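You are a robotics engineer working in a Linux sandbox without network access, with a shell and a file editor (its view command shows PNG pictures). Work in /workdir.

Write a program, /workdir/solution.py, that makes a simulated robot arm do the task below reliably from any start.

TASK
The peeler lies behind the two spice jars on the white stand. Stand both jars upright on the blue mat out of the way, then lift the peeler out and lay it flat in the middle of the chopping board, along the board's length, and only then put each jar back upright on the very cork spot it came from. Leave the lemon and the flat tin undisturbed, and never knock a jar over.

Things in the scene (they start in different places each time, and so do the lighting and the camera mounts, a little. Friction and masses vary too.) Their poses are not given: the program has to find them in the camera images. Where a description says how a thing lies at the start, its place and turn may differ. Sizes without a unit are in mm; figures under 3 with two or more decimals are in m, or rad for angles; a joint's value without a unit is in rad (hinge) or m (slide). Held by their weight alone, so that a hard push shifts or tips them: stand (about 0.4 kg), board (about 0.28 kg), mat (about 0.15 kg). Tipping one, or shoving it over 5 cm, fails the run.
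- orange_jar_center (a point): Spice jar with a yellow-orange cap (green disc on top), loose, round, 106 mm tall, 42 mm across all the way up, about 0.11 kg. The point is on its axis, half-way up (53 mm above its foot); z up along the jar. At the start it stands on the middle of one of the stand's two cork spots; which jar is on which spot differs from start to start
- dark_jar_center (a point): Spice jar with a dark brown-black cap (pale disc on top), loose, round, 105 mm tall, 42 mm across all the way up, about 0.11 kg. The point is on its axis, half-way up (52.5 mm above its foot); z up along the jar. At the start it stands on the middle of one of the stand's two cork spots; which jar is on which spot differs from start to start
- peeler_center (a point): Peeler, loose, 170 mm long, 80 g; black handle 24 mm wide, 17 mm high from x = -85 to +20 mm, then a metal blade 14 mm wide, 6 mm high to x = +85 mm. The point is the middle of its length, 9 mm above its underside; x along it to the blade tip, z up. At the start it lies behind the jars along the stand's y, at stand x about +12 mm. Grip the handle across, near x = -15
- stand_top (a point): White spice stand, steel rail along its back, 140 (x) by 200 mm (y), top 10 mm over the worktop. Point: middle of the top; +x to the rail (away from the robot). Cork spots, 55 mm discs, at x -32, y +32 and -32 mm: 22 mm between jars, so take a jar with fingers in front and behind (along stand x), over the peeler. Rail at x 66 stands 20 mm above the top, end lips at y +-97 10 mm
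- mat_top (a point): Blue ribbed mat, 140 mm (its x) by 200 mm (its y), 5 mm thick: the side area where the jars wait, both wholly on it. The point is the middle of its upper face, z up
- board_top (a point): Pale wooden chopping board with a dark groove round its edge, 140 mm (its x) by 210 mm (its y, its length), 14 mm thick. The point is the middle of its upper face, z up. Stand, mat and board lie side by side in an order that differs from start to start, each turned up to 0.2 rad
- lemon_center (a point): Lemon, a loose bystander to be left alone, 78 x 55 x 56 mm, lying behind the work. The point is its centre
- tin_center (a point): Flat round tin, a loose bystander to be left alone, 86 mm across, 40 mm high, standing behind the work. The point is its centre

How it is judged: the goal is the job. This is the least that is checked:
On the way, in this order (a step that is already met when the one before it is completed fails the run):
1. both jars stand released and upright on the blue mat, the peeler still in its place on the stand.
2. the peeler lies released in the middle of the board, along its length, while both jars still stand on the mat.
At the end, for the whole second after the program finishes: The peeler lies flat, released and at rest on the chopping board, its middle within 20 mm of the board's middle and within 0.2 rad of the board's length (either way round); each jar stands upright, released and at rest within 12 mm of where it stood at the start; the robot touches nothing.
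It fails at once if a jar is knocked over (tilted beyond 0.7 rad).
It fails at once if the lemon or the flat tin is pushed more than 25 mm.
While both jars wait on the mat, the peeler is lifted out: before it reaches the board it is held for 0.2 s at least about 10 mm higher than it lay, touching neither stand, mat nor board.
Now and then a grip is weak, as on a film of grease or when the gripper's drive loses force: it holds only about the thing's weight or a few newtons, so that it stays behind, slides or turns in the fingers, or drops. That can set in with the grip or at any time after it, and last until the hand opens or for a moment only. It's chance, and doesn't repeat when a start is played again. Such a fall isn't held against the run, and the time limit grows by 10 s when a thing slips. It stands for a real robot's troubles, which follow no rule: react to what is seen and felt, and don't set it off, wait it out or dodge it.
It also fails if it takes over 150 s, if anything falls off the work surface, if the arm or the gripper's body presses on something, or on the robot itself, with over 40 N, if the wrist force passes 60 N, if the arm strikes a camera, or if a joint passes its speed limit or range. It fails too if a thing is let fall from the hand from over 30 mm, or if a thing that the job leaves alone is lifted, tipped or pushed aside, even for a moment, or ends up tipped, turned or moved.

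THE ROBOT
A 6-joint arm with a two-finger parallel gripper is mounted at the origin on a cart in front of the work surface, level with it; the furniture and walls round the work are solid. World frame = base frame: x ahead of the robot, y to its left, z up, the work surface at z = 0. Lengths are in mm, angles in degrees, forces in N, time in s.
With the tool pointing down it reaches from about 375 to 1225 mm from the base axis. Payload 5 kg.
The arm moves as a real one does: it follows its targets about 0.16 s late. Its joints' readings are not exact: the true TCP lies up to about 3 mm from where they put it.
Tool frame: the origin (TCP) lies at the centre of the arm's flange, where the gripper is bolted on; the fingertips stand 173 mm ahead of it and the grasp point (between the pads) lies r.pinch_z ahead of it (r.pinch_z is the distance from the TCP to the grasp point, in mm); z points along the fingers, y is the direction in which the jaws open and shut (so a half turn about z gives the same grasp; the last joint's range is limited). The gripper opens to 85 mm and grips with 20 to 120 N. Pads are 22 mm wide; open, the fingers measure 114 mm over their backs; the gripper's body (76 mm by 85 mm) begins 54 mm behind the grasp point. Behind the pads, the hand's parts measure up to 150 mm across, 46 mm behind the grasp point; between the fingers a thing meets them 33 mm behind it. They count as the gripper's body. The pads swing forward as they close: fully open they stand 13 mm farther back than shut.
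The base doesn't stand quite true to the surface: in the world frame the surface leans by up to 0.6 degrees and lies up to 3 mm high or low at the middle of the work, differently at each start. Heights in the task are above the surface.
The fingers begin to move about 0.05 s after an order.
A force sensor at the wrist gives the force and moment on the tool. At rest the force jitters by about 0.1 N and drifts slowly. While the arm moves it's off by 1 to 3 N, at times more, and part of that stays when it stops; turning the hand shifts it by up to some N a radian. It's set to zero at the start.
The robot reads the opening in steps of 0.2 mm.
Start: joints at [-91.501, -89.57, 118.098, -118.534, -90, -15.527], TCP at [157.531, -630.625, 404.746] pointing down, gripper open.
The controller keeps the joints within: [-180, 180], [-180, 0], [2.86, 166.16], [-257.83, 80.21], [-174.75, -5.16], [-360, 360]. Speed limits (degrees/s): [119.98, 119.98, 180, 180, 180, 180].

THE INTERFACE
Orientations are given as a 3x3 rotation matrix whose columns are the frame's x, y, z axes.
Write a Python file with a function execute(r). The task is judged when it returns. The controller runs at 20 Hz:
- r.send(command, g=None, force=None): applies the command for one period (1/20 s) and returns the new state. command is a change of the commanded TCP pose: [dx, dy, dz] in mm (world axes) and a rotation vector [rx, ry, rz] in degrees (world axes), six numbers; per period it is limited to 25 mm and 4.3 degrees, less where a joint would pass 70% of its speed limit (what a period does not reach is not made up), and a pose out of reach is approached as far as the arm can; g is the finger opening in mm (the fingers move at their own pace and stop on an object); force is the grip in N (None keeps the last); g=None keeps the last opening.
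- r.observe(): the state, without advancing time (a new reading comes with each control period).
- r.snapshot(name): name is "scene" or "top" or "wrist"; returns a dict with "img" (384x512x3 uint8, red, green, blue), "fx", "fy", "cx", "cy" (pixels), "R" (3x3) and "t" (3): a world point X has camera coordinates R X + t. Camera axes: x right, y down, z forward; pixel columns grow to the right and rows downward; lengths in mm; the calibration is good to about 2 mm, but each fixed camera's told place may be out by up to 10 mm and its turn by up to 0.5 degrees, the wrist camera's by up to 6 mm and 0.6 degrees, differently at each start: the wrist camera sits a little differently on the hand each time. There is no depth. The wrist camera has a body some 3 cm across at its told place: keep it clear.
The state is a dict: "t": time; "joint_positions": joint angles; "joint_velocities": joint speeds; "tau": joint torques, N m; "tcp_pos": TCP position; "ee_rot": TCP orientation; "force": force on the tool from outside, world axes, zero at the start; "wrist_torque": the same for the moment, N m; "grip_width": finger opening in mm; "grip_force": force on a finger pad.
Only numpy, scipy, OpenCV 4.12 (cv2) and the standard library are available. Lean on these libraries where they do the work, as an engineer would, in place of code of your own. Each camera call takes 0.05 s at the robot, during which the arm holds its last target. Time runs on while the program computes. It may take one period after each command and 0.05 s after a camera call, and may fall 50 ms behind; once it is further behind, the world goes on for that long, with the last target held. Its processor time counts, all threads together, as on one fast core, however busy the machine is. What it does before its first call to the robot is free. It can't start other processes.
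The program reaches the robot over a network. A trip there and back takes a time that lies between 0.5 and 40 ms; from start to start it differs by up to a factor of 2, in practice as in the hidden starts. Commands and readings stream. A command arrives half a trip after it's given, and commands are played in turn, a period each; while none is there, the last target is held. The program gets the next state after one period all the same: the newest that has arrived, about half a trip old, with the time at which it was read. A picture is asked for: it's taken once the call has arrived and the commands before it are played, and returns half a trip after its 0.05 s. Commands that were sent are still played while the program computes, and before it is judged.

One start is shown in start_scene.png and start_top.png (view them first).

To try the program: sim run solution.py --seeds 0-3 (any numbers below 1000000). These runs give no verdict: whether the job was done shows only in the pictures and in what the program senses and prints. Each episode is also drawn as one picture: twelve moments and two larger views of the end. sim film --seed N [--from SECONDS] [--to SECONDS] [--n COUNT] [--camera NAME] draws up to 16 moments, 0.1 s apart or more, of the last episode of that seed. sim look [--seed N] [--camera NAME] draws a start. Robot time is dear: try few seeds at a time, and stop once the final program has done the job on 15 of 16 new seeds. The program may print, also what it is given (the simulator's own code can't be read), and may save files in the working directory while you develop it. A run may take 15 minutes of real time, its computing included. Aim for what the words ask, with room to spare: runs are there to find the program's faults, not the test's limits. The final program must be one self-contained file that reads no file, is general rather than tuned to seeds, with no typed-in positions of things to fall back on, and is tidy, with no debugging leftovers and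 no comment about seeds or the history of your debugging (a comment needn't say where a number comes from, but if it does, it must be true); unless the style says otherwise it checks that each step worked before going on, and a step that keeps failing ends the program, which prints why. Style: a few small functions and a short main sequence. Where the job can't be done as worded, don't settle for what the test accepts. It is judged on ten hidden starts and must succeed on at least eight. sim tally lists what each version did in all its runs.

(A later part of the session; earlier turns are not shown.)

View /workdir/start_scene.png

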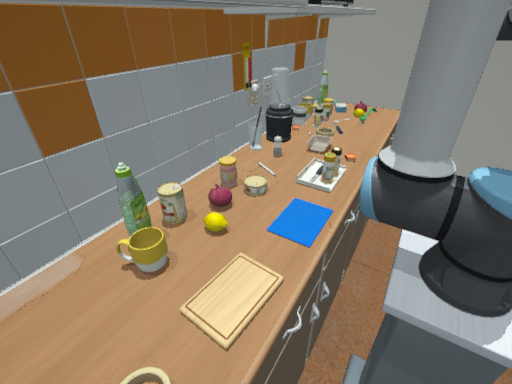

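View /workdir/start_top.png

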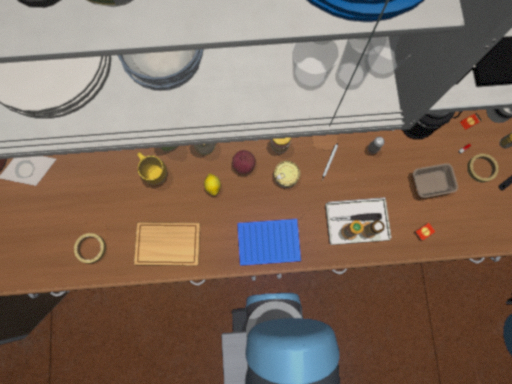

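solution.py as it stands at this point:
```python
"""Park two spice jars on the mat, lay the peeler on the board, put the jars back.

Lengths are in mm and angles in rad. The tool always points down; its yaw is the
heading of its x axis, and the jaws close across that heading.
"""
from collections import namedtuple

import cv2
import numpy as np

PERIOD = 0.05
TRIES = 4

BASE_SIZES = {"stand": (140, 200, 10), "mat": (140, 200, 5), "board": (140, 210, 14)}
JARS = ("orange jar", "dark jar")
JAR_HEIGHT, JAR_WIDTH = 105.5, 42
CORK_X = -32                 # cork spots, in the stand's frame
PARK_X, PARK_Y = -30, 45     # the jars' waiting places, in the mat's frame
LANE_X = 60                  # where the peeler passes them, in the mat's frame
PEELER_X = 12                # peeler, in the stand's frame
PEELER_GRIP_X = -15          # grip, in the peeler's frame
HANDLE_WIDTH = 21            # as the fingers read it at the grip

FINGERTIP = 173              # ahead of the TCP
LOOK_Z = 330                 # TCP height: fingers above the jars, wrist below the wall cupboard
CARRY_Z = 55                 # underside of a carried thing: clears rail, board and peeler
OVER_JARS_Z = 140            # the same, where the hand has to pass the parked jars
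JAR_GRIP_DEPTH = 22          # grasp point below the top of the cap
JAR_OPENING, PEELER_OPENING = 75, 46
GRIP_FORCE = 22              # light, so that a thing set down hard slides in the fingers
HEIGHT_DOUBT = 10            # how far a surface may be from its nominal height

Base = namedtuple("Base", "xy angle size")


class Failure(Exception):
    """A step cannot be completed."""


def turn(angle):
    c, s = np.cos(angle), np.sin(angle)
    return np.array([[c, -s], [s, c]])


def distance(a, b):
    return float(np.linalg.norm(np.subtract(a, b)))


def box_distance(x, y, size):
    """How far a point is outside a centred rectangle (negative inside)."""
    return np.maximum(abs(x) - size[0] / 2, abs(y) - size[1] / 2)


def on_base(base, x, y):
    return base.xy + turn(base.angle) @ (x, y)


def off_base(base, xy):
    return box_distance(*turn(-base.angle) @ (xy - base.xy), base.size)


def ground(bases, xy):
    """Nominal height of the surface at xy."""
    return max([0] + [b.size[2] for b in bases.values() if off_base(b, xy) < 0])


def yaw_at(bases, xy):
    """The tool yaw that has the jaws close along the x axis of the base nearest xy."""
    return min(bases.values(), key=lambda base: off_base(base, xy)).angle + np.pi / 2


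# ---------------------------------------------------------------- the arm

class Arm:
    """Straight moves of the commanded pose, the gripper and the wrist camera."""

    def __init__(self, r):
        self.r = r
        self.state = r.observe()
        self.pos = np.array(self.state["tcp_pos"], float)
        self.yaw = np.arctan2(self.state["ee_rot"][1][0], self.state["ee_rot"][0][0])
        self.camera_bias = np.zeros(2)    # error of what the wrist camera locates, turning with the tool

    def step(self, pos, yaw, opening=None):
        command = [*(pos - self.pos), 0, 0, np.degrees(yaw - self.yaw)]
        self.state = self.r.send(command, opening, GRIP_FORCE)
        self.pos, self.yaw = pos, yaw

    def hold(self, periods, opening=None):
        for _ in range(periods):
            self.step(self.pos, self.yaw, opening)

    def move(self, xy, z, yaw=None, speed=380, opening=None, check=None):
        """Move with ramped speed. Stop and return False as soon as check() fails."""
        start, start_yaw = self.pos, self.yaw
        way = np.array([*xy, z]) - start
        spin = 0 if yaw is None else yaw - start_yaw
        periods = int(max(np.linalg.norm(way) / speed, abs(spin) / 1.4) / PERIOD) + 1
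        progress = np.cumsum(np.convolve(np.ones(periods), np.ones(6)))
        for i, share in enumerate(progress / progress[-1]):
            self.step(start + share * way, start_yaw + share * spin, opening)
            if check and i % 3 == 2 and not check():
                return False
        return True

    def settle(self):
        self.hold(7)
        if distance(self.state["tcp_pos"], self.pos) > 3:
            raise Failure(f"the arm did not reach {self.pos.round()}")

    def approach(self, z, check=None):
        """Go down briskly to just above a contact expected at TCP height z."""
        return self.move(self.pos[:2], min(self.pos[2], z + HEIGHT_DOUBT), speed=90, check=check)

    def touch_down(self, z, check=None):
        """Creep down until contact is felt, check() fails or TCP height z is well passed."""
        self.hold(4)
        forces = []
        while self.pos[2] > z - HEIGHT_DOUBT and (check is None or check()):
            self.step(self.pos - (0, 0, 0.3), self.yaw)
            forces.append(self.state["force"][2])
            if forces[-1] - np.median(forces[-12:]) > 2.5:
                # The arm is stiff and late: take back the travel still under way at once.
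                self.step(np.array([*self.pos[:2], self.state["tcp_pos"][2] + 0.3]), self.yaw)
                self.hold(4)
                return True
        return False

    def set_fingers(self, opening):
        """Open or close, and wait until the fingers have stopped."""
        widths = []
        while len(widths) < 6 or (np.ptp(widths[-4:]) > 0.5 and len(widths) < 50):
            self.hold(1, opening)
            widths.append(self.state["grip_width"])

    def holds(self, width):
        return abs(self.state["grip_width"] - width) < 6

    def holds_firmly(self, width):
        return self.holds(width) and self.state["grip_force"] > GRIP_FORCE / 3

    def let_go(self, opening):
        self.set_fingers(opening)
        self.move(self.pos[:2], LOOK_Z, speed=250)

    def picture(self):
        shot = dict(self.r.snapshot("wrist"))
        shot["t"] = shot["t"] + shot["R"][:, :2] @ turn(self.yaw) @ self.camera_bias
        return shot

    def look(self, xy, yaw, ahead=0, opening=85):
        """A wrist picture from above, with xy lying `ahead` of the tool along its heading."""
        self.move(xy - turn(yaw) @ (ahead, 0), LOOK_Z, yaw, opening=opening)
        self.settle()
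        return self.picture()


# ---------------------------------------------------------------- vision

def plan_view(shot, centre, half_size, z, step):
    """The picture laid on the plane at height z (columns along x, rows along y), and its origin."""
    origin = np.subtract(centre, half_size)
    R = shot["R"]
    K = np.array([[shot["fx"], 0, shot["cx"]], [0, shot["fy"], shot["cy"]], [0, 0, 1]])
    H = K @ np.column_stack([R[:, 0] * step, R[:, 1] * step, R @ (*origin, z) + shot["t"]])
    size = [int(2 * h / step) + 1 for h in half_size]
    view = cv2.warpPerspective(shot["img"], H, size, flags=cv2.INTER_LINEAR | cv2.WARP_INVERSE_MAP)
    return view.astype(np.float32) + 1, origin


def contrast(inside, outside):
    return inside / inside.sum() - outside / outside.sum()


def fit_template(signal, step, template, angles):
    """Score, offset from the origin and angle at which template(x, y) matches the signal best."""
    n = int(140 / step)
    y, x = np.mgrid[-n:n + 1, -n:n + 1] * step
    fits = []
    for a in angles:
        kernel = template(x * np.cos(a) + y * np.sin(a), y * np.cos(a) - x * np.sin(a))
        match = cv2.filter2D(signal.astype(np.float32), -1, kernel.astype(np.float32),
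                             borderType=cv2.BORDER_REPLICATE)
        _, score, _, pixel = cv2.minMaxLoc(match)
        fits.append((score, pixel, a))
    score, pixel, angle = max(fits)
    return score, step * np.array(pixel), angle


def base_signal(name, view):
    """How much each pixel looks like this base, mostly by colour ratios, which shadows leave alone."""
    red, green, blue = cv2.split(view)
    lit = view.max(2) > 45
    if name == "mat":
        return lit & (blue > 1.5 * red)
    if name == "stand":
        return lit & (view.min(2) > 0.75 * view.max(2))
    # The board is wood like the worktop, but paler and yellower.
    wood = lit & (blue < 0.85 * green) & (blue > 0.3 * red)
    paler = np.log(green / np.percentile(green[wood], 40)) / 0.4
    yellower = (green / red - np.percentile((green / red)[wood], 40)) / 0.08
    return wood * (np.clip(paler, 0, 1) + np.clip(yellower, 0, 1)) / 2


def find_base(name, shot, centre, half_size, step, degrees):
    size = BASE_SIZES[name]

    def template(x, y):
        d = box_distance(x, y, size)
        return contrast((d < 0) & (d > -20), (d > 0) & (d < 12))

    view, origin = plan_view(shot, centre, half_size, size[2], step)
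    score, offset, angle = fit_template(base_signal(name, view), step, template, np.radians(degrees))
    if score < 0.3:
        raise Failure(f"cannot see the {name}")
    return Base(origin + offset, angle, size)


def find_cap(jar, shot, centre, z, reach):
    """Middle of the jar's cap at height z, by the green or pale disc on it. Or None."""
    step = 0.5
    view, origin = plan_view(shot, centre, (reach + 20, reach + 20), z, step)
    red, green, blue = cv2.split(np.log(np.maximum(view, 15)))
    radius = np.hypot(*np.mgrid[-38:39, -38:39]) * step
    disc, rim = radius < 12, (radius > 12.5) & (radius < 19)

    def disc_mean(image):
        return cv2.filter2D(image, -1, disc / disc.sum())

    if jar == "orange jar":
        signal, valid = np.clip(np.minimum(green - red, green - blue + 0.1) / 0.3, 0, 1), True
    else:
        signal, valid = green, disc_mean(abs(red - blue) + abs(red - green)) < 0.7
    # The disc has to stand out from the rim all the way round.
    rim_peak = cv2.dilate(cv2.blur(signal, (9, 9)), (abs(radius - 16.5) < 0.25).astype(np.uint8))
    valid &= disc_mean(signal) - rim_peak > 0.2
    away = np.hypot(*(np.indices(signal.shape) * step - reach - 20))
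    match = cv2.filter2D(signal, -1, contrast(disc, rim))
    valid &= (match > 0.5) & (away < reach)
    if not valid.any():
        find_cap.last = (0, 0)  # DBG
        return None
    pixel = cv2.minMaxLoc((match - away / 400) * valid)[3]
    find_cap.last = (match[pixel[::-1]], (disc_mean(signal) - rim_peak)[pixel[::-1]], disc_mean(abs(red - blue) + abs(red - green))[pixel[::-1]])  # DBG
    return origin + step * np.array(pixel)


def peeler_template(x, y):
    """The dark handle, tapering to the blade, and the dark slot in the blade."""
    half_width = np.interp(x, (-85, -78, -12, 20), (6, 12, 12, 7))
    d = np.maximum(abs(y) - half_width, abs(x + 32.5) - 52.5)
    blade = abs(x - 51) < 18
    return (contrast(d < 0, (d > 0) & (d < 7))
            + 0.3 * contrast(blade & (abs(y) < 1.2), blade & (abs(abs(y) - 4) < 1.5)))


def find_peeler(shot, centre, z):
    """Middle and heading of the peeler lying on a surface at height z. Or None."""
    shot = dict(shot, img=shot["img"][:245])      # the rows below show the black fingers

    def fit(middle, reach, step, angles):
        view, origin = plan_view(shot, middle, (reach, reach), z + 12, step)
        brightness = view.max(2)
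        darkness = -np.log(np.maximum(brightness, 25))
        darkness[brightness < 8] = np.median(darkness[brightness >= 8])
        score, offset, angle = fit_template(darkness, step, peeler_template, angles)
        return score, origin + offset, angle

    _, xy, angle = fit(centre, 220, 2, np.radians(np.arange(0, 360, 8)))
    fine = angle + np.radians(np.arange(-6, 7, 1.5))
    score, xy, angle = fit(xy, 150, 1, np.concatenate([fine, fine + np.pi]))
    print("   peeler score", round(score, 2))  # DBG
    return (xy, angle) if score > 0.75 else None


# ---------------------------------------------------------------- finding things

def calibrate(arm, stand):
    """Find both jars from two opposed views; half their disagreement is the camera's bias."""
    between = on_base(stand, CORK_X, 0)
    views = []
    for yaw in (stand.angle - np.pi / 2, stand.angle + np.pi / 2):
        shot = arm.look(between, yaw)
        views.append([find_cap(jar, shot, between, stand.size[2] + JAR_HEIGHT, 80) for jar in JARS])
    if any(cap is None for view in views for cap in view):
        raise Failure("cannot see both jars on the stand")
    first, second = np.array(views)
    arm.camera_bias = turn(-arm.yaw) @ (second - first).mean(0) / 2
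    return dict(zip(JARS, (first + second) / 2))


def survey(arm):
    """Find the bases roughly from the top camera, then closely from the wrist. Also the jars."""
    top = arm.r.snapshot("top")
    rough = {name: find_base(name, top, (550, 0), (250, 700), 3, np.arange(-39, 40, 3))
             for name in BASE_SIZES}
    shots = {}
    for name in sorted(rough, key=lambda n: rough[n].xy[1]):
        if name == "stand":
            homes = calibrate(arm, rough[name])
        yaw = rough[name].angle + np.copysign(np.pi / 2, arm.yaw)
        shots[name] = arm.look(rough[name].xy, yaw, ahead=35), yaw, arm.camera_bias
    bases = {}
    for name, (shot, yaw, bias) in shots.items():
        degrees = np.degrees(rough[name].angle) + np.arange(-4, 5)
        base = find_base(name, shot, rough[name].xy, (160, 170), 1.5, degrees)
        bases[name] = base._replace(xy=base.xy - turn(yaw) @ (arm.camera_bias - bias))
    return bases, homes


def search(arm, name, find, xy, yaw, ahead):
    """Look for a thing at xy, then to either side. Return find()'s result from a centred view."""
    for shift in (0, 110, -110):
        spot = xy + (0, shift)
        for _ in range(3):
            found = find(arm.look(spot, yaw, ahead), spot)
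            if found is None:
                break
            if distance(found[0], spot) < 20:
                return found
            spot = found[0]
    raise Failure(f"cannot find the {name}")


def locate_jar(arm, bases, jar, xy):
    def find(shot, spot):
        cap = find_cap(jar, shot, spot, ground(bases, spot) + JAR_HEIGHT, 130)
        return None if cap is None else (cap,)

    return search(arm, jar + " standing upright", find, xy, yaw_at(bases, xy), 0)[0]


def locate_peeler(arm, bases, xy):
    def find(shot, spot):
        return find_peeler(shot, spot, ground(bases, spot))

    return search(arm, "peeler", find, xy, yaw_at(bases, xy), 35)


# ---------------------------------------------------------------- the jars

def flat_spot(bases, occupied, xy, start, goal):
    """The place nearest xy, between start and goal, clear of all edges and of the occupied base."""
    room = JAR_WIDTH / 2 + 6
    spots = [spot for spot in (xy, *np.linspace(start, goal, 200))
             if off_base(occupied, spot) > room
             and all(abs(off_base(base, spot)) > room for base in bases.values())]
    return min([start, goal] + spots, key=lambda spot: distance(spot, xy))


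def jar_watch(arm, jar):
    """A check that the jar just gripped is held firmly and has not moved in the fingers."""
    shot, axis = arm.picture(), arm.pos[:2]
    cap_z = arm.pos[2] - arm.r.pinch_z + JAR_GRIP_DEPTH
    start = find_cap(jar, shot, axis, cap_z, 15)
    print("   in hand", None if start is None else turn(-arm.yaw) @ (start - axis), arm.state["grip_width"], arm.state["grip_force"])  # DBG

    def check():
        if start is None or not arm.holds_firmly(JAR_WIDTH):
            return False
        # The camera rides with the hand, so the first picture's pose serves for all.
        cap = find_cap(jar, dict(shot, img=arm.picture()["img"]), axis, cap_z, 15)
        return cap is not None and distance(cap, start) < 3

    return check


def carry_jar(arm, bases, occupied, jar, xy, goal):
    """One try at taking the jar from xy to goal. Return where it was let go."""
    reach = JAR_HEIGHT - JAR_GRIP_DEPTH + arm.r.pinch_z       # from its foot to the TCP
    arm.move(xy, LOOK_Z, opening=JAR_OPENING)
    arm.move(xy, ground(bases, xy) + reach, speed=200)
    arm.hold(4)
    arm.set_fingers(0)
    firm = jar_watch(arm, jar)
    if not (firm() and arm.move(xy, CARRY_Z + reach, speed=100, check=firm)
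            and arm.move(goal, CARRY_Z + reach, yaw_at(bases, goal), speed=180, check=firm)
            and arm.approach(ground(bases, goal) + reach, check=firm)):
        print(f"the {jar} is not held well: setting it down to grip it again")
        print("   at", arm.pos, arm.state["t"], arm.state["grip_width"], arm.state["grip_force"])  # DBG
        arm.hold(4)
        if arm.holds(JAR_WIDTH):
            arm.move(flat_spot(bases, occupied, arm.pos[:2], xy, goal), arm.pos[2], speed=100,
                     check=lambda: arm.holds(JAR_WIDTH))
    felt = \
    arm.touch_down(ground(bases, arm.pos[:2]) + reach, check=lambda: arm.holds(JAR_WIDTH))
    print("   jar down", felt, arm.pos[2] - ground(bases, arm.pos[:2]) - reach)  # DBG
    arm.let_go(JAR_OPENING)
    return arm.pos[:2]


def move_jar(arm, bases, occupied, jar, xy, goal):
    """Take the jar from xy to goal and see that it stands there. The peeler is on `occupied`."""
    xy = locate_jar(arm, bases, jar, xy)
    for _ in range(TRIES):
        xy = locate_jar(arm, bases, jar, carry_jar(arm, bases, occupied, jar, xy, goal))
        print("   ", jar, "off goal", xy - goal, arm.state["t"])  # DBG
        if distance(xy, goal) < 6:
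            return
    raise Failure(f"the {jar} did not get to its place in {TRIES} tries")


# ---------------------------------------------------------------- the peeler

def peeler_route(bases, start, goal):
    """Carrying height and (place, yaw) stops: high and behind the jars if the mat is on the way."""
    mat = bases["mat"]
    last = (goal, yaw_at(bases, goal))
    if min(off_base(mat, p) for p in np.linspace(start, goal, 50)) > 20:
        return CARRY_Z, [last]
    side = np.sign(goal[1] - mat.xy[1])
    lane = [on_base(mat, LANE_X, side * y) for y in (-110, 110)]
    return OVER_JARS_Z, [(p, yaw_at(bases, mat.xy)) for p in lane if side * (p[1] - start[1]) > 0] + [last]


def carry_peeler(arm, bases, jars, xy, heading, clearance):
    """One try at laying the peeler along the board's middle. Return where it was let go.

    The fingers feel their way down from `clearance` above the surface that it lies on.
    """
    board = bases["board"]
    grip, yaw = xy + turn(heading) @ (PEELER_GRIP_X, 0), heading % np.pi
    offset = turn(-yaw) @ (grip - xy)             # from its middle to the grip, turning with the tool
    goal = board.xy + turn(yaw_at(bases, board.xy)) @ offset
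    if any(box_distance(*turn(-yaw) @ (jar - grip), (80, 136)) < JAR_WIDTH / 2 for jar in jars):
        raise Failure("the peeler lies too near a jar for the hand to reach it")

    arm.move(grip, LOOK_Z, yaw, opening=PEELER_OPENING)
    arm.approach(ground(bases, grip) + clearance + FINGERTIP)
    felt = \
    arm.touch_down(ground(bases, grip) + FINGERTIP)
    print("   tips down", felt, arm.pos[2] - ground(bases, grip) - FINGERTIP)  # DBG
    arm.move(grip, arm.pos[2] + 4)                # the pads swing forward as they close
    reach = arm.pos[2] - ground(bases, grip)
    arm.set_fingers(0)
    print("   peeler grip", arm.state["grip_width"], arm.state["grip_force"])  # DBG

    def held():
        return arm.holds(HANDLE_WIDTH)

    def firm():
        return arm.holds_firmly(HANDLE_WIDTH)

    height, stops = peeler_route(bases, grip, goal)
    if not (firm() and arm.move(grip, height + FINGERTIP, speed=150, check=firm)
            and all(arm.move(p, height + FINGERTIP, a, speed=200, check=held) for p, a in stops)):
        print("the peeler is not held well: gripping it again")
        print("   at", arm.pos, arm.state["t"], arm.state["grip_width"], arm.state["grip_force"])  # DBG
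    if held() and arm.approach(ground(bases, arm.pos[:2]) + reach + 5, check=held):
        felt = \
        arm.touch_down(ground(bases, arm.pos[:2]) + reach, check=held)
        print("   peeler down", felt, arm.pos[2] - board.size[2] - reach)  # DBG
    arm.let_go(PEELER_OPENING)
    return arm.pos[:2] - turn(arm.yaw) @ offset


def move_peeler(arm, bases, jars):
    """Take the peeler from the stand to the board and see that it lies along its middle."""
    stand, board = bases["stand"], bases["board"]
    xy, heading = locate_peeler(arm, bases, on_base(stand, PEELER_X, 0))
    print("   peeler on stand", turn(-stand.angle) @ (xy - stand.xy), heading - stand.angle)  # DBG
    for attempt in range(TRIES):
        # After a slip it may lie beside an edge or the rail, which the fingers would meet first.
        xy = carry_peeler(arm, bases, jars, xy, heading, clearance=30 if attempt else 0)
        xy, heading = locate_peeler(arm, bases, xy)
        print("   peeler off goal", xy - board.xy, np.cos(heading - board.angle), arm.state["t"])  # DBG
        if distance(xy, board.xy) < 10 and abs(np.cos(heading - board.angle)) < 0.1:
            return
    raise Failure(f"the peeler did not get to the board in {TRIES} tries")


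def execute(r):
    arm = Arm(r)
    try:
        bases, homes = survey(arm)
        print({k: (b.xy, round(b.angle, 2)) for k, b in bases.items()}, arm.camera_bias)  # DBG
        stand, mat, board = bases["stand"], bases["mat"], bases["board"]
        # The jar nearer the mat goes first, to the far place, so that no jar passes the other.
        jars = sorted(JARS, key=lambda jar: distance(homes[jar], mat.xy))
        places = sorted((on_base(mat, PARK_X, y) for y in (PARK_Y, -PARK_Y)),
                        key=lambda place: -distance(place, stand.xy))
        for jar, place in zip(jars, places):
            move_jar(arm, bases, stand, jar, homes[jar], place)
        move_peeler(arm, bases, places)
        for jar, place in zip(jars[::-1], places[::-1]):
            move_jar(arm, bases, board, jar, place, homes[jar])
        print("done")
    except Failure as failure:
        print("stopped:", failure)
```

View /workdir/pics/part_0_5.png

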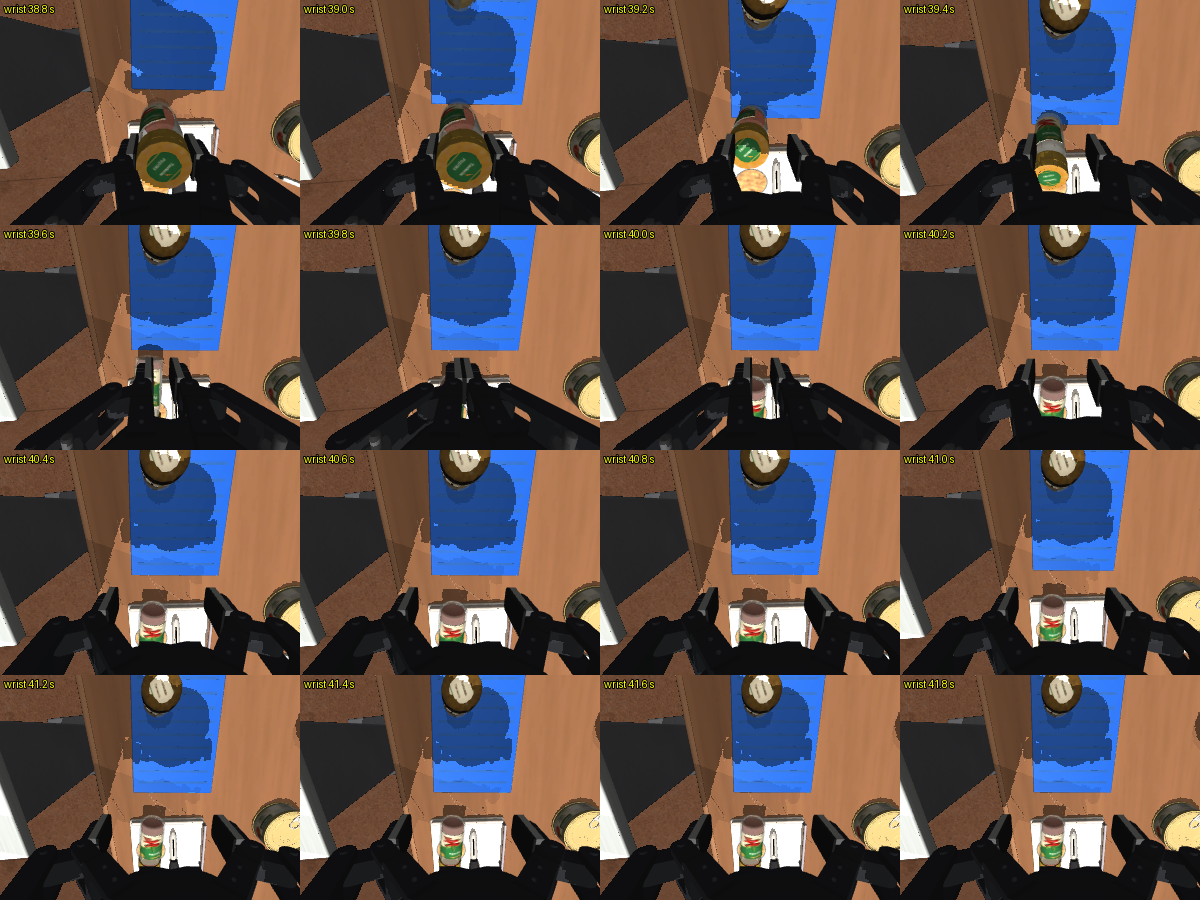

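```bash
cd /workdir; python3 - <<'E'
s=open('solution.py').read()
def rep(a,b):
    global s
    assert s.count(a)==1,a
    s=s.replace(a,b)
a=s.index("    def disc_mean(image)");b=s.index("def peeler_template")
s=s[:a]+'''    circle = (abs(radius - 16) < 0.25).astype(np.uint8)

    def disc_mean(image):
        return cv2.filter2D(image, -1, disc / disc.sum())

    def rim_peak(image):
        return cv2.dilate(cv2.blur(image, (9, 9)), circle)

    if jar == "orange jar":
        signal = np.clip(np.minimum(green - red, green - blue + 0.1) / 0.3, 0, 1)
        valid = rim_peak(blue - red) < -0.15                              # yellow all round
    else:
        signal = green
        valid = disc_mean(abs(red - blue) + abs(red - green)) < 0.7       # colourless
    away = np.hypot(*(np.indices(signal.shape) * step - reach - 20))
    match = cv2.filter2D(signal, -1, contrast(disc, rim))
    valid &= (match > 0.5) & (disc_mean(signal) - rim_peak(signal) > 0.2) & (away < reach)
    if not valid.any():
        return None
    pixel = cv2.minMaxLoc((match - away / 400) * valid)[3]
    find_cap.last = (match[pixel[::-1]], (disc_mean(signal) - rim_peak(signal))[pixel[::-1]], -rim_peak(blue - red)[pixel[::-1]] if jar[0] == "o" else disc_mean(abs(red - blue) + abs(red - green))[pixel[::-1]])  # DBG
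    return origin + step * np.array(pixel)


'''+s[b:]
rep("radius < 19)\n\n    circle","radius < 19)\n    circle")
open('solution.py','w').write(s)
E
cat > t6.py <<'E'
import pickle,sys,glob
from solution import *
np.set_printoptions(precision=1,suppress=True)
for f in sys.argv[1:]:
  L,S=pickle.load(open(f,'rb'));st={j:[] for j in JARS};hand=[];far=[]
  for n,s,c in S[1:]:
    if c['img'].ndim<3: c['img']=cv2.imdecode(c['img'],1)
    cam=-c['R'].T@c['t'];p=(cam-s['ee_rot']@[78.65,-8.5,29.8]);o=''
    held=abs(s['grip_width']-41)<3
    for j in JARS:
        q=find_cap(j,c,p[:2],p[2]-132.7 if held else 113,15 if held else 130)
        if q is not None: st[j].append(find_cap.last);o+=j[0]
    (hand if held else far).append(o or '-')
  print(f,''.join(hand),' '.join(far))
  for j in JARS:
    if st[j]: print('  ',j,np.min(st[j],0)*100,np.max(st[j],0)*100)
E
python3 t6.py rec/*.pkl;  (cat solution.py wrap.txt; echo "FAULTS={1:(62,7,47),3:(0,25,41.6),5:(36,6,32)}") > dev.py; sim run dev.py --seeds 6
```

```text
rec/221402001.pkl ooooooooooooooooooooooooodddddddddddddddddddddddd - od od od - od o d d d d od od d
   orange jar [80.4 81.2 54. ] [ 86.9  89.4 143. ]
   dark jar [74.4 25.5 14.8] [121.1 106.3  56.8]
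rec/221606412.pkl ooooooooooooooooddddddddddddddddddddddddddddddoooooooooooooooo - od od od - od o d od - - od d o od
   orange jar [ 91.3  92.4 107.4] [ 94.5  95.5 134.2]
   dark jar [99.4 93.8 20.4] [112.4 103.7  34.9]
rec/221628363.pkl oooooooooooooooooooooooooddddddddddddddddddddddddddddddddddddddddddddddddooooooooooooooooooooooooo - od od od - od o d od - - od d o od
   orange jar [82.8 83.2 53.3] [ 91.9  92.3 148.3]
   dark jar [86.3 51.8 13.5] [113.7 106.7  41.1]
rec/221650838.pkl oooooooooooooooooooooooooooooooddddddddddddddddddddddddddddddddddddddddddddddddddddddddddddooooooooooooooooooooooooooooooo - - od od od od o d od - - od d o od
   orange jar [79.9 80.1 24.9] [ 92.7  93.3 140.3]
   dark jar [83.  75.7 12.9] [113.2 103.9  34.1]
rec/221654493.pkl ooooooooooooooooooooooooooooddddddddddddddddddddddddddddddddddddddddddddddddddddddoooooooooooooooooooooooooooo - d od od od od o d od - - od d o od
   orange jar [ 90.6  90.8 124.7] [ 95.2  96.4 157.1]
   dark jar [96.8 20.1  2. ] [141.3 108.1  45.5]
rec/221854062.pkl dddddddddddddddddddddddddddddooooooooooooooo od od od - - od d d o od - - - - - - d -
   orange jar [69.8 22.4 16.6] [ 94.6  94.7 160.1]
   dark jar [56.9 21.6 13.7] [149.3 108.5  52.1]
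seed 6: ran (115.02 s, 2.89 s of it while the program computed)
  peaks (forces smoothed over 0.04 s; joint_speed as a share of its limit): {'wrist_N': 26.82, 'joint_speed': 0.46}
  printed:
    {'stand': (array([ 435.5, -306. ]), np.float64(-0.19)), 'mat': (array([446., 102.]), np.float64(0.14)), 'board': (array([546.5, 396. ]), np.float64(-0.07))} [-5.9 -2.4]
       in hand [-2.9 -0.6] 40.887 22.196719993371516
    FAULT 1 (62, 7, 47) 18.3083 [408.6   7.9 293.1]
    the orange jar is not held well: setting it down to grip it again
       at [409.   49.2 293.2] 18.4583 46.431 0.0
       jar down False 50.00000000000003
        orange jar off goal [  -1.5 -120.6] 21.9333
       in hand [-4.5  0.1] 40.656 22.12699520867318
       jar down True 0.6925318674377934
        orange jar off goal [0. 0.] 31.8583
       in hand [-3.3 -1.2] 41.58 0.008659993764013052
    the dark jar is not held well: setting it down to grip it again
       at [ 393.4 -339.3  248.2] 35.8167 41.58 0.008659993764013052
       jar down True 0.4022699656137263
        dark jar off goal [ -28.6 -392.6] 38.7583
       in hand [-3.2 -1.6] 40.194 23.20581825915724
       jar down True 0.4389586766776006
        dark jar off goal [0.5 0.5] 51.15
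       peeler score 1.8
       peeler on stand [ 5.1 -6.4] 1.5882496193148399
       tips down True 2.162578573291711
       peeler grip 21.021 22.21349776693387
    FAULT 5 (36, 6, 32) 59.5 [ 437.2 -326.6  311.5]
    the peeler is not held well: gripping it again
       at [ 452.3 -266.9  313. ] 59.75 32.109 0.0
       peeler score 1.17
       peeler score 1.35
       peeler off goal [-137.5 -681. ] 0.35020738125946743 62.3
       tips down True 2.2104837465786034
       peeler grip 21.021 21.860884650377557
       peeler down True 0.8887029725555635
       peeler score 1.44
       peeler off goal [-1.  1.] -0.008726535498373997 84.3667
       in hand [-4.2 -1.4] 40.194 23.27789288945496
       jar down True 0.36621763834821763
        dark jar off goal [0.5 0. ] 98.65
       in hand [-4.5  0.1] 40.656 22.495500950608402
       jar down True 0.0007731008256541827
        orange jar off goal [0. 0.] 113.3833
    done
    rec/222072356.pkl
seed 6 drawn, picture: /workdir/pics/film_12_6.png
1 run
```

```bash
cd /workdir; cp solution.py dbg_version.py; python3 - <<'E'
import re
s=open('solution.py').read()
s=''.join(l for l in s.splitlines(True) if '# DBG' not in l and l.strip()!='felt = \\')
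def rep(a,b):
    global s
    assert s.count(a)==1,a
    s=s.replace(a,b)
a=s.index("    circle = ");b=s.index("def peeler_template")
s=s[:a]+'''
    def disc_mean(image):
        return cv2.filter2D(image, -1, disc / disc.sum())

    away = np.hypot(*(np.indices(red.shape) * step - reach - 20))
    valid = away < reach
    if jar == "orange jar":
        signal = np.clip(np.minimum(green - red, green - blue + 0.1) / 0.3, 0, 1)
    else:
        signal = green
        valid &= disc_mean(abs(red - blue) + abs(red - green)) < 0.7      # nearly colourless
    match = cv2.filter2D(signal, -1, contrast(disc, rim))
    # Unlike a label or a patch of the stand, the disc stands out from the rim all the way round.
    rim_peak = cv2.dilate(cv2.blur(signal, (9, 9)), (abs(radius - 16) < 0.25).astype(np.uint8))
    valid &= (match > 0.5) & (disc_mean(signal) - rim_peak > 0.35)
    if not valid.any():
        return None
    return origin + step * np.array(cv2.minMaxLoc((match - away / 400) * valid)[3])


'''+s[b:]
a=s.index("def calibrate");b=s.index("def survey")
s=s[:a]+'''def both_caps(arm, stand, yaw):
    """The two jars on their cork spots, as the wrist camera sees them at this yaw."""
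    between = on_base(stand, CORK_X, 0)
    for ahead in (0, 20, -15):
        shot = arm.look(between, yaw, ahead)
        caps = [find_cap(jar, shot, between, stand.size[2] + JAR_HEIGHT, 80) for jar in JARS]
        if all(cap is not None for cap in caps) and abs(distance(*caps) - 2 * CORK_Y) < 10:
            return np.array(caps)
    raise Failure("cannot see both jars on the stand")


def calibrate(arm, stand):
    """Find the jars from two opposed views; half their disagreement is the camera's bias."""
    first = both_caps(arm, stand, stand.angle - np.pi / 2)
    second = both_caps(arm, stand, stand.angle + np.pi / 2)
    arm.camera_bias = turn(-arm.yaw) @ (second - first).mean(0) / 2
    return dict(zip(JARS, (first + second) / 2))


'''+s[b:]
rep("CORK_X = -32                 #","CORK_X, CORK_Y = -32, 32     #")
rep("        bases[name] = base._replace","        # Pictures taken before the calibration still carry the camera's bias.\n        bases[name] = base._replace")
rep('''                self.hold(4)
                return True
        return False
''','''                self.hold(4)
                return
''')
rep("def find_base(name, shot, centre, half_size, step, degrees):\n","def find_base(name, shot, centre, half_size, step, degrees):\n    \"\"\"Fit the base's outline, trying the given turns, within half_size of centre.\"\"\"\n")
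rep('''(550, 0), (250, 700), 3''','''*WORK_AREA, 3''')
rep("FINGERTIP = 173 ","WORK_AREA = (550, 0), (250, 700)    # middle and half size of the strip of worktop searched\n\nFINGERTIP = 173 ")
rep('''    raise Failure(f"the {jar} did not get''','''    raise Failure(f"the {jar} did not get''')
rep('''        if distance(xy, goal) < 6:
''','''        if distance(xy, goal) < 6:
            print(f"{arm.state['t']:.0f} s: the {jar} stands {distance(xy, goal):.1f} mm from its goal")
''')
rep('''        if distance(xy, board.xy) < 10 and abs(np.cos(heading - board.angle)) < 0.1:
''','''        off, askew = distance(xy, board.xy), abs((heading - board.angle) % np.pi - np.pi / 2)
        if off < 10 and askew < 0.1:
            print(f"{arm.state['t']:.0f} s: the peeler lies {off:.1f} mm and {askew:.2f} rad from its goal")
''')
rep('print(f"the {jar} is not held well: setting it down to grip it again")','''print(f"{arm.state['t']:.0f} s: the {jar} is not held well; it will be gripped again")''')
rep('print("the peeler is not held well: gripping it again")','''print(f"{arm.state['t']:.0f} s: the peeler is not held well; it will be gripped again")''')
rep('''    return OVER_JARS_Z, [(p, yaw_at(bases, mat.xy)) for p in lane if side * (p[1] - start[1]) > 0] + [last]''','''    stops = [(p, yaw_at(bases, mat.xy)) for p in lane if side * (p[1] - start[1]) > 0]
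    return OVER_JARS_Z, stops + [last]''')
rep("(80, 136)) <","HAND_SIZE) <")
rep("LOOK_Z = 330 ","HAND_SIZE = (80, 136)        # along the tool's x and y, with the fingers part closed\nLOOK_Z = 330 ")
open('solution.py','w').write(s)
E
sed -i 's/st\[j\].append(find_cap.last);//' t6.py; python3 t6.py rec/*.pkl; cat solution.py
```

```text
rec/221402001.pkl ooooooooooooooooooooooooodddddddddddddddddddddddd - od od od - od o d d d d od od d
rec/221606412.pkl ooooooooooooooooddddddddddddddddddddddddddddddoooooooooooooooo - od od od - od o d od - - od d o od
rec/221628363.pkl oooooooooooooooooooooooooddddddddddddddddddddddddddddddddddddddddddddddddooooooooooooooooooooooooo - od od od - od o d od - - od d o od
rec/221650838.pkl oooooooooooooooooooooooooooooooddddddddddddddddddddddddddddddddddddddddddddddddddddddddddddooooooooooooooooooooooooooooooo - - od od od od o d od - - od d o od
rec/221654493.pkl ooooooooooooooooooooooooooooddddddddddddddddddddddddddddddddddddddddddddddddddddddoooooooooooooooooooooooooooo - - od od od od o d od - - od d o od
rec/221854062.pkl dddddddddddddddddddddddddddddooooooooooooooo od od od - - od d d o d - o - o - o - o
rec/222072356.pkl oooooooooooooooooooooooooooooooooooodddddddddddddddddddddddddddddddddddddddddddddddddddddddoooooooooooooooooooooooooooo od od od - - od o o o d d od - - - - od d o od
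"""Park two spice jars on the mat, lay the peeler on the board, put the jars back.

Lengths are in mm and angles in rad. The tool always points down; its yaw is the
heading of its x axis, and the jaws close across that heading.
"""
from collections import namedtuple

import cv2
import numpy as np

PERIOD = 0.05
TRIES = 4

BASE_SIZES = {"stand": (140, 200, 10), "mat": (140, 200, 5), "board": (140, 210, 14)}
JARS = ("orange jar", "dark jar")
JAR_HEIGHT, JAR_WIDTH = 105.5, 42
CORK_X, CORK_Y = -32, 32     # cork spots, in the stand's frame
PARK_X, PARK_Y = -30, 45     # the jars' waiting places, in the mat's frame
LANE_X = 60                  # where the peeler passes them, in the mat's frame
PEELER_X = 12                # peeler, in the stand's frame
PEELER_GRIP_X = -15          # grip, in the peeler's frame
HANDLE_WIDTH = 21            # as the fingers read it at the grip

WORK_AREA = (550, 0), (250, 700)    # middle and half size of the strip of worktop searched

FINGERTIP = 173              # ahead of the TCP
HAND_SIZE = (80, 136)        # along the tool's x and y, with the fingers part closed
LOOK_Z = 330                 # TCP height: fingers above the jars, wrist below the wall cupboard
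CARRY_Z = 55                 # underside of a carried thing: clears rail, board and peeler
OVER_JARS_Z = 140            # the same, where the hand has to pass the parked jars
JAR_GRIP_DEPTH = 22          # grasp point below the top of the cap
JAR_OPENING, PEELER_OPENING = 75, 46
GRIP_FORCE = 22              # light, so that a thing set down hard slides in the fingers
HEIGHT_DOUBT = 10            # how far a surface may be from its nominal height

Base = namedtuple("Base", "xy angle size")


class Failure(Exception):
    """A step cannot be completed."""


def turn(angle):
    c, s = np.cos(angle), np.sin(angle)
    return np.array([[c, -s], [s, c]])


def distance(a, b):
    return float(np.linalg.norm(np.subtract(a, b)))


def box_distance(x, y, size):
    """How far a point is outside a centred rectangle (negative inside)."""
    return np.maximum(abs(x) - size[0] / 2, abs(y) - size[1] / 2)


def on_base(base, x, y):
    return base.xy + turn(base.angle) @ (x, y)


def off_base(base, xy):
    return box_distance(*turn(-base.angle) @ (xy - base.xy), base.size)


def ground(bases, xy):
    """Nominal height of the surface at xy."""
    return max([0] + [b.size[2] for b in bases.values() if off_base(b, xy) < 0])


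def yaw_at(bases, xy):
    """The tool yaw that has the jaws close along the x axis of the base nearest xy."""
    return min(bases.values(), key=lambda base: off_base(base, xy)).angle + np.pi / 2


# ---------------------------------------------------------------- the arm

class Arm:
    """Straight moves of the commanded pose, the gripper and the wrist camera."""

    def __init__(self, r):
        self.r = r
        self.state = r.observe()
        self.pos = np.array(self.state["tcp_pos"], float)
        self.yaw = np.arctan2(self.state["ee_rot"][1][0], self.state["ee_rot"][0][0])
        self.camera_bias = np.zeros(2)    # error of what the wrist camera locates, turning with the tool

    def step(self, pos, yaw, opening=None):
        command = [*(pos - self.pos), 0, 0, np.degrees(yaw - self.yaw)]
        self.state = self.r.send(command, opening, GRIP_FORCE)
        self.pos, self.yaw = pos, yaw

    def hold(self, periods, opening=None):
        for _ in range(periods):
            self.step(self.pos, self.yaw, opening)

    def move(self, xy, z, yaw=None, speed=380, opening=None, check=None):
        """Move with ramped speed. Stop and return False as soon as check() fails."""
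        start, start_yaw = self.pos, self.yaw
        way = np.array([*xy, z]) - start
        spin = 0 if yaw is None else yaw - start_yaw
        periods = int(max(np.linalg.norm(way) / speed, abs(spin) / 1.4) / PERIOD) + 1
        progress = np.cumsum(np.convolve(np.ones(periods), np.ones(6)))
        for i, share in enumerate(progress / progress[-1]):
            self.step(start + share * way, start_yaw + share * spin, opening)
            if check and i % 3 == 2 and not check():
                return False
        return True

    def settle(self):
        self.hold(7)
        if distance(self.state["tcp_pos"], self.pos) > 3:
            raise Failure(f"the arm did not reach {self.pos.round()}")

    def approach(self, z, check=None):
        """Go down briskly to just above a contact expected at TCP height z."""
        return self.move(self.pos[:2], min(self.pos[2], z + HEIGHT_DOUBT), speed=90, check=check)

    def touch_down(self, z, check=None):
        """Creep down until contact is felt, check() fails or TCP height z is well passed."""
        self.hold(4)
        forces = []
        while self.pos[2] > z - HEIGHT_DOUBT and (check is None or check()):
            self.step(self.pos - (0, 0, 0.3), self.yaw)
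            forces.append(self.state["force"][2])
            if forces[-1] - np.median(forces[-12:]) > 2.5:
                # The arm is stiff and late: take back the travel still under way at once.
                self.step(np.array([*self.pos[:2], self.state["tcp_pos"][2] + 0.3]), self.yaw)
                self.hold(4)
                return

    def set_fingers(self, opening):
        """Open or close, and wait until the fingers have stopped."""
        widths = []
        while len(widths) < 6 or (np.ptp(widths[-4:]) > 0.5 and len(widths) < 50):
            self.hold(1, opening)
            widths.append(self.state["grip_width"])

    def holds(self, width):
        return abs(self.state["grip_width"] - width) < 6

    def holds_firmly(self, width):
        return self.holds(width) and self.state["grip_force"] > GRIP_FORCE / 3

    def let_go(self, opening):
        self.set_fingers(opening)
        self.move(self.pos[:2], LOOK_Z, speed=250)

    def picture(self):
        shot = dict(self.r.snapshot("wrist"))
        shot["t"] = shot["t"] + shot["R"][:, :2] @ turn(self.yaw) @ self.camera_bias
        return shot

    def look(self, xy, yaw, ahead=0, opening=85):
        """A wrist picture from above, with xy lying `ahead` of the tool along its heading."""
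        self.move(xy - turn(yaw) @ (ahead, 0), LOOK_Z, yaw, opening=opening)
        self.settle()
        return self.picture()


# ---------------------------------------------------------------- vision

def plan_view(shot, centre, half_size, z, step):
    """The picture laid on the plane at height z (columns along x, rows along y), and its origin."""
    origin = np.subtract(centre, half_size)
    R = shot["R"]
    K = np.array([[shot["fx"], 0, shot["cx"]], [0, shot["fy"], shot["cy"]], [0, 0, 1]])
    H = K @ np.column_stack([R[:, 0] * step, R[:, 1] * step, R @ (*origin, z) + shot["t"]])
    size = [int(2 * h / step) + 1 for h in half_size]
    view = cv2.warpPerspective(shot["img"], H, size, flags=cv2.INTER_LINEAR | cv2.WARP_INVERSE_MAP)
    return view.astype(np.float32) + 1, origin


def contrast(inside, outside):
    return inside / inside.sum() - outside / outside.sum()


def fit_template(signal, step, template, angles):
    """Score, offset from the origin and angle at which template(x, y) matches the signal best."""
    n = int(140 / step)
    y, x = np.mgrid[-n:n + 1, -n:n + 1] * step
    fits = []
    for a in angles:
        kernel = template(x * np.cos(a) + y * np.sin(a), y * np.cos(a) - x * np.sin(a))
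        match = cv2.filter2D(signal.astype(np.float32), -1, kernel.astype(np.float32),
                             borderType=cv2.BORDER_REPLICATE)
        _, score, _, pixel = cv2.minMaxLoc(match)
        fits.append((score, pixel, a))
    score, pixel, angle = max(fits)
    return score, step * np.array(pixel), angle


def base_signal(name, view):
    """How much each pixel looks like this base, mostly by colour ratios, which shadows leave alone."""
    red, green, blue = cv2.split(view)
    lit = view.max(2) > 45
    if name == "mat":
        return lit & (blue > 1.5 * red)
    if name == "stand":
        return lit & (view.min(2) > 0.75 * view.max(2))
    # The board is wood like the worktop, but paler and yellower.
    wood = lit & (blue < 0.85 * green) & (blue > 0.3 * red)
    paler = np.log(green / np.percentile(green[wood], 40)) / 0.4
    yellower = (green / red - np.percentile((green / red)[wood], 40)) / 0.08
    return wood * (np.clip(paler, 0, 1) + np.clip(yellower, 0, 1)) / 2


def find_base(name, shot, centre, half_size, step, degrees):
    """Fit the base's outline, trying the given turns, within half_size of centre."""
    size = BASE_SIZES[name]

    def template(x, y):
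        d = box_distance(x, y, size)
        return contrast((d < 0) & (d > -20), (d > 0) & (d < 12))

    view, origin = plan_view(shot, centre, half_size, size[2], step)
    score, offset, angle = fit_template(base_signal(name, view), step, template, np.radians(degrees))
    if score < 0.3:
        raise Failure(f"cannot see the {name}")
    return Base(origin + offset, angle, size)


def find_cap(jar, shot, centre, z, reach):
    """Middle of the jar's cap at height z, by the green or pale disc on it. Or None."""
    step = 0.5
    view, origin = plan_view(shot, centre, (reach + 20, reach + 20), z, step)
    red, green, blue = cv2.split(np.log(np.maximum(view, 15)))
    radius = np.hypot(*np.mgrid[-38:39, -38:39]) * step
    disc, rim = radius < 12, (radius > 12.5) & (radius < 19)

    def disc_mean(image):
        return cv2.filter2D(image, -1, disc / disc.sum())

    away = np.hypot(*(np.indices(red.shape) * step - reach - 20))
    valid = away < reach
    if jar == "orange jar":
        signal = np.clip(np.minimum(green - red, green - blue + 0.1) / 0.3, 0, 1)
    else:
        signal = green
        valid &= disc_mean(abs(red - blue) + abs(red - green)) < 0.7      # nearly colourless
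    match = cv2.filter2D(signal, -1, contrast(disc, rim))
    # Unlike a label or a patch of the stand, the disc stands out from the rim all the way round.
    rim_peak = cv2.dilate(cv2.blur(signal, (9, 9)), (abs(radius - 16) < 0.25).astype(np.uint8))
    valid &= (match > 0.5) & (disc_mean(signal) - rim_peak > 0.35)
    if not valid.any():
        return None
    return origin + step * np.array(cv2.minMaxLoc((match - away / 400) * valid)[3])


def peeler_template(x, y):
    """The dark handle, tapering to the blade, and the dark slot in the blade."""
    half_width = np.interp(x, (-85, -78, -12, 20), (6, 12, 12, 7))
    d = np.maximum(abs(y) - half_width, abs(x + 32.5) - 52.5)
    blade = abs(x - 51) < 18
    return (contrast(d < 0, (d > 0) & (d < 7))
            + 0.3 * contrast(blade & (abs(y) < 1.2), blade & (abs(abs(y) - 4) < 1.5)))


def find_peeler(shot, centre, z):
    """Middle and heading of the peeler lying on a surface at height z. Or None."""
    shot = dict(shot, img=shot["img"][:245])      # the rows below show the black fingers

    def fit(middle, reach, step, angles):
        view, origin = plan_view(shot, middle, (reach, reach), z + 12, step)
        brightness = view.max(2)
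        darkness = -np.log(np.maximum(brightness, 25))
        darkness[brightness < 8] = np.median(darkness[brightness >= 8])
        score, offset, angle = fit_template(darkness, step, peeler_template, angles)
        return score, origin + offset, angle

    _, xy, angle = fit(centre, 220, 2, np.radians(np.arange(0, 360, 8)))
    fine = angle + np.radians(np.arange(-6, 7, 1.5))
    score, xy, angle = fit(xy, 150, 1, np.concatenate([fine, fine + np.pi]))
    return (xy, angle) if score > 0.75 else None


# ---------------------------------------------------------------- finding things

def both_caps(arm, stand, yaw):
    """The two jars on their cork spots, as the wrist camera sees them at this yaw."""
    between = on_base(stand, CORK_X, 0)
    for ahead in (0, 20, -15):
        shot = arm.look(between, yaw, ahead)
        caps = [find_cap(jar, shot, between, stand.size[2] + JAR_HEIGHT, 80) for jar in JARS]
        if all(cap is not None for cap in caps) and abs(distance(*caps) - 2 * CORK_Y) < 10:
            return np.array(caps)
    raise Failure("cannot see both jars on the stand")


def calibrate(arm, stand):
    """Find the jars from two opposed views; half their disagreement is the camera's bias."""
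    first = both_caps(arm, stand, stand.angle - np.pi / 2)
    second = both_caps(arm, stand, stand.angle + np.pi / 2)
    arm.camera_bias = turn(-arm.yaw) @ (second - first).mean(0) / 2
    return dict(zip(JARS, (first + second) / 2))


def survey(arm):
    """Find the bases roughly from the top camera, then closely from the wrist. Also the jars."""
    top = arm.r.snapshot("top")
    rough = {name: find_base(name, top, *WORK_AREA, 3, np.arange(-39, 40, 3))
             for name in BASE_SIZES}
    shots = {}
    for name in sorted(rough, key=lambda n: rough[n].xy[1]):
        if name == "stand":
            homes = calibrate(arm, rough[name])
        yaw = rough[name].angle + np.copysign(np.pi / 2, arm.yaw)
        shots[name] = arm.look(rough[name].xy, yaw, ahead=35), yaw, arm.camera_bias
    bases = {}
    for name, (shot, yaw, bias) in shots.items():
        degrees = np.degrees(rough[name].angle) + np.arange(-4, 5)
        base = find_base(name, shot, rough[name].xy, (160, 170), 1.5, degrees)
        # Pictures taken before the calibration still carry the camera's bias.
        bases[name] = base._replace(xy=base.xy - turn(yaw) @ (arm.camera_bias - bias))
    return bases, homes


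def search(arm, name, find, xy, yaw, ahead):
    """Look for a thing at xy, then to either side. Return find()'s result from a centred view."""
    for shift in (0, 110, -110):
        spot = xy + (0, shift)
        for _ in range(3):
            found = find(arm.look(spot, yaw, ahead), spot)
            if found is None:
                break
            if distance(found[0], spot) < 20:
                return found
            spot = found[0]
    raise Failure(f"cannot find the {name}")


def locate_jar(arm, bases, jar, xy):
    def find(shot, spot):
        cap = find_cap(jar, shot, spot, ground(bases, spot) + JAR_HEIGHT, 130)
        return None if cap is None else (cap,)

    return search(arm, jar + " standing upright", find, xy, yaw_at(bases, xy), 0)[0]


def locate_peeler(arm, bases, xy):
    def find(shot, spot):
        return find_peeler(shot, spot, ground(bases, spot))

    return search(arm, "peeler", find, xy, yaw_at(bases, xy), 35)


# ---------------------------------------------------------------- the jars

def flat_spot(bases, occupied, xy, start, goal):
    """The place nearest xy, between start and goal, clear of all edges and of the occupied base."""
    room = JAR_WIDTH / 2 + 6
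    spots = [spot for spot in (xy, *np.linspace(start, goal, 200))
             if off_base(occupied, spot) > room
             and all(abs(off_base(base, spot)) > room for base in bases.values())]
    return min([start, goal] + spots, key=lambda spot: distance(spot, xy))


def jar_watch(arm, jar):
    """A check that the jar just gripped is held firmly and has not moved in the fingers."""
    shot, axis = arm.picture(), arm.pos[:2]
    cap_z = arm.pos[2] - arm.r.pinch_z + JAR_GRIP_DEPTH
    start = find_cap(jar, shot, axis, cap_z, 15)

    def check():
        if start is None or not arm.holds_firmly(JAR_WIDTH):
            return False
        # The camera rides with the hand, so the first picture's pose serves for all.
        cap = find_cap(jar, dict(shot, img=arm.picture()["img"]), axis, cap_z, 15)
        return cap is not None and distance(cap, start) < 3

    return check


def carry_jar(arm, bases, occupied, jar, xy, goal):
    """One try at taking the jar from xy to goal. Return where it was let go."""
    reach = JAR_HEIGHT - JAR_GRIP_DEPTH + arm.r.pinch_z       # from its foot to the TCP
    arm.move(xy, LOOK_Z, opening=JAR_OPENING)
    arm.move(xy, ground(bases, xy) + reach, speed=200)
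    arm.hold(4)
    arm.set_fingers(0)
    firm = jar_watch(arm, jar)
    if not (firm() and arm.move(xy, CARRY_Z + reach, speed=100, check=firm)
            and arm.move(goal, CARRY_Z + reach, yaw_at(bases, goal), speed=180, check=firm)
            and arm.approach(ground(bases, goal) + reach, check=firm)):
        print(f"{arm.state['t']:.0f} s: the {jar} is not held well; it will be gripped again")
        arm.hold(4)
        if arm.holds(JAR_WIDTH):
            arm.move(flat_spot(bases, occupied, arm.pos[:2], xy, goal), arm.pos[2], speed=100,
                     check=lambda: arm.holds(JAR_WIDTH))
    arm.touch_down(ground(bases, arm.pos[:2]) + reach, check=lambda: arm.holds(JAR_WIDTH))
    arm.let_go(JAR_OPENING)
    return arm.pos[:2]


def move_jar(arm, bases, occupied, jar, xy, goal):
    """Take the jar from xy to goal and see that it stands there. The peeler is on `occupied`."""
    xy = locate_jar(arm, bases, jar, xy)
    for _ in range(TRIES):
        xy = locate_jar(arm, bases, jar, carry_jar(arm, bases, occupied, jar, xy, goal))
        if distance(xy, goal) < 6:
            print(f"{arm.state['t']:.0f} s: the {jar} stands {distance(xy, goal):.1f} mm from its goal")
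            return
    raise Failure(f"the {jar} did not get to its place in {TRIES} tries")


# ---------------------------------------------------------------- the peeler

def peeler_route(bases, start, goal):
    """Carrying height and (place, yaw) stops: high and behind the jars if the mat is on the way."""
    mat = bases["mat"]
    last = (goal, yaw_at(bases, goal))
    if min(off_base(mat, p) for p in np.linspace(start, goal, 50)) > 20:
        return CARRY_Z, [last]
    side = np.sign(goal[1] - mat.xy[1])
    lane = [on_base(mat, LANE_X, side * y) for y in (-110, 110)]
    stops = [(p, yaw_at(bases, mat.xy)) for p in lane if side * (p[1] - start[1]) > 0]
    return OVER_JARS_Z, stops + [last]


def carry_peeler(arm, bases, jars, xy, heading, clearance):
    """One try at laying the peeler along the board's middle. Return where it was let go.

    The fingers feel their way down from `clearance` above the surface that it lies on.
    """
    board = bases["board"]
    grip, yaw = xy + turn(heading) @ (PEELER_GRIP_X, 0), heading % np.pi
    offset = turn(-yaw) @ (grip - xy)             # from its middle to the grip, turning with the tool
    goal = board.xy + turn(yaw_at(bases, board.xy)) @ offset
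    if any(box_distance(*turn(-yaw) @ (jar - grip), HAND_SIZE) < JAR_WIDTH / 2 for jar in jars):
        raise Failure("the peeler lies too near a jar for the hand to reach it")

    arm.move(grip, LOOK_Z, yaw, opening=PEELER_OPENING)
    arm.approach(ground(bases, grip) + clearance + FINGERTIP)
    arm.touch_down(ground(bases, grip) + FINGERTIP)
    arm.move(grip, arm.pos[2] + 4)                # the pads swing forward as they close
    reach = arm.pos[2] - ground(bases, grip)
    arm.set_fingers(0)

    def held():
        return arm.holds(HANDLE_WIDTH)

    def firm():
        return arm.holds_firmly(HANDLE_WIDTH)

    height, stops = peeler_route(bases, grip, goal)
    if not (firm() and arm.move(grip, height + FINGERTIP, speed=150, check=firm)
            and all(arm.move(p, height + FINGERTIP, a, speed=200, check=held) for p, a in stops)):
        print(f"{arm.state['t']:.0f} s: the peeler is not held well; it will be gripped again")
    if held() and arm.approach(ground(bases, arm.pos[:2]) + reach + 5, check=held):
        arm.touch_down(ground(bases, arm.pos[:2]) + reach, check=held)
    arm.let_go(PEELER_OPENING)
    return arm.pos[:2] - turn(arm.yaw) @ offset


def move_peeler(arm, bases, jars):
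    """Take the peeler from the stand to the board and see that it lies along its middle."""
    stand, board = bases["stand"], bases["board"]
    xy, heading = locate_peeler(arm, bases, on_base(stand, PEELER_X, 0))
    for attempt in range(TRIES):
        # After a slip it may lie beside an edge or the rail, which the fingers would meet first.
        xy = carry_peeler(arm, bases, jars, xy, heading, clearance=30 if attempt else 0)
        xy, heading = locate_peeler(arm, bases, xy)
        off, askew = distance(xy, board.xy), abs((heading - board.angle) % np.pi - np.pi / 2)
        if off < 10 and askew < 0.1:
            print(f"{arm.state['t']:.0f} s: the peeler lies {off:.1f} mm and {askew:.2f} rad from its goal")
            return
    raise Failure(f"the peeler did not get to the board in {TRIES} tries")


def execute(r):
    arm = Arm(r)
    try:
        bases, homes = survey(arm)
        stand, mat, board = bases["stand"], bases["mat"], bases["board"]
        # The jar nearer the mat goes first, to the far place, so that no jar passes the other.
        jars = sorted(JARS, key=lambda jar: distance(homes[jar], mat.xy))
        places = sorted((on_base(mat, PARK_X, y) for y in (PARK_Y, -PARK_Y)),
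                        key=lambda place: -distance(place, stand.xy))
        for jar, place in zip(jars, places):
            move_jar(arm, bases, stand, jar, homes[jar], place)
        move_peeler(arm, bases, places)
        for jar, place in zip(jars[::-1], places[::-1]):
            move_jar(arm, bases, board, jar, place, homes[jar])
        print("done")
    except Failure as failure:
        print("stopped:", failure)
```

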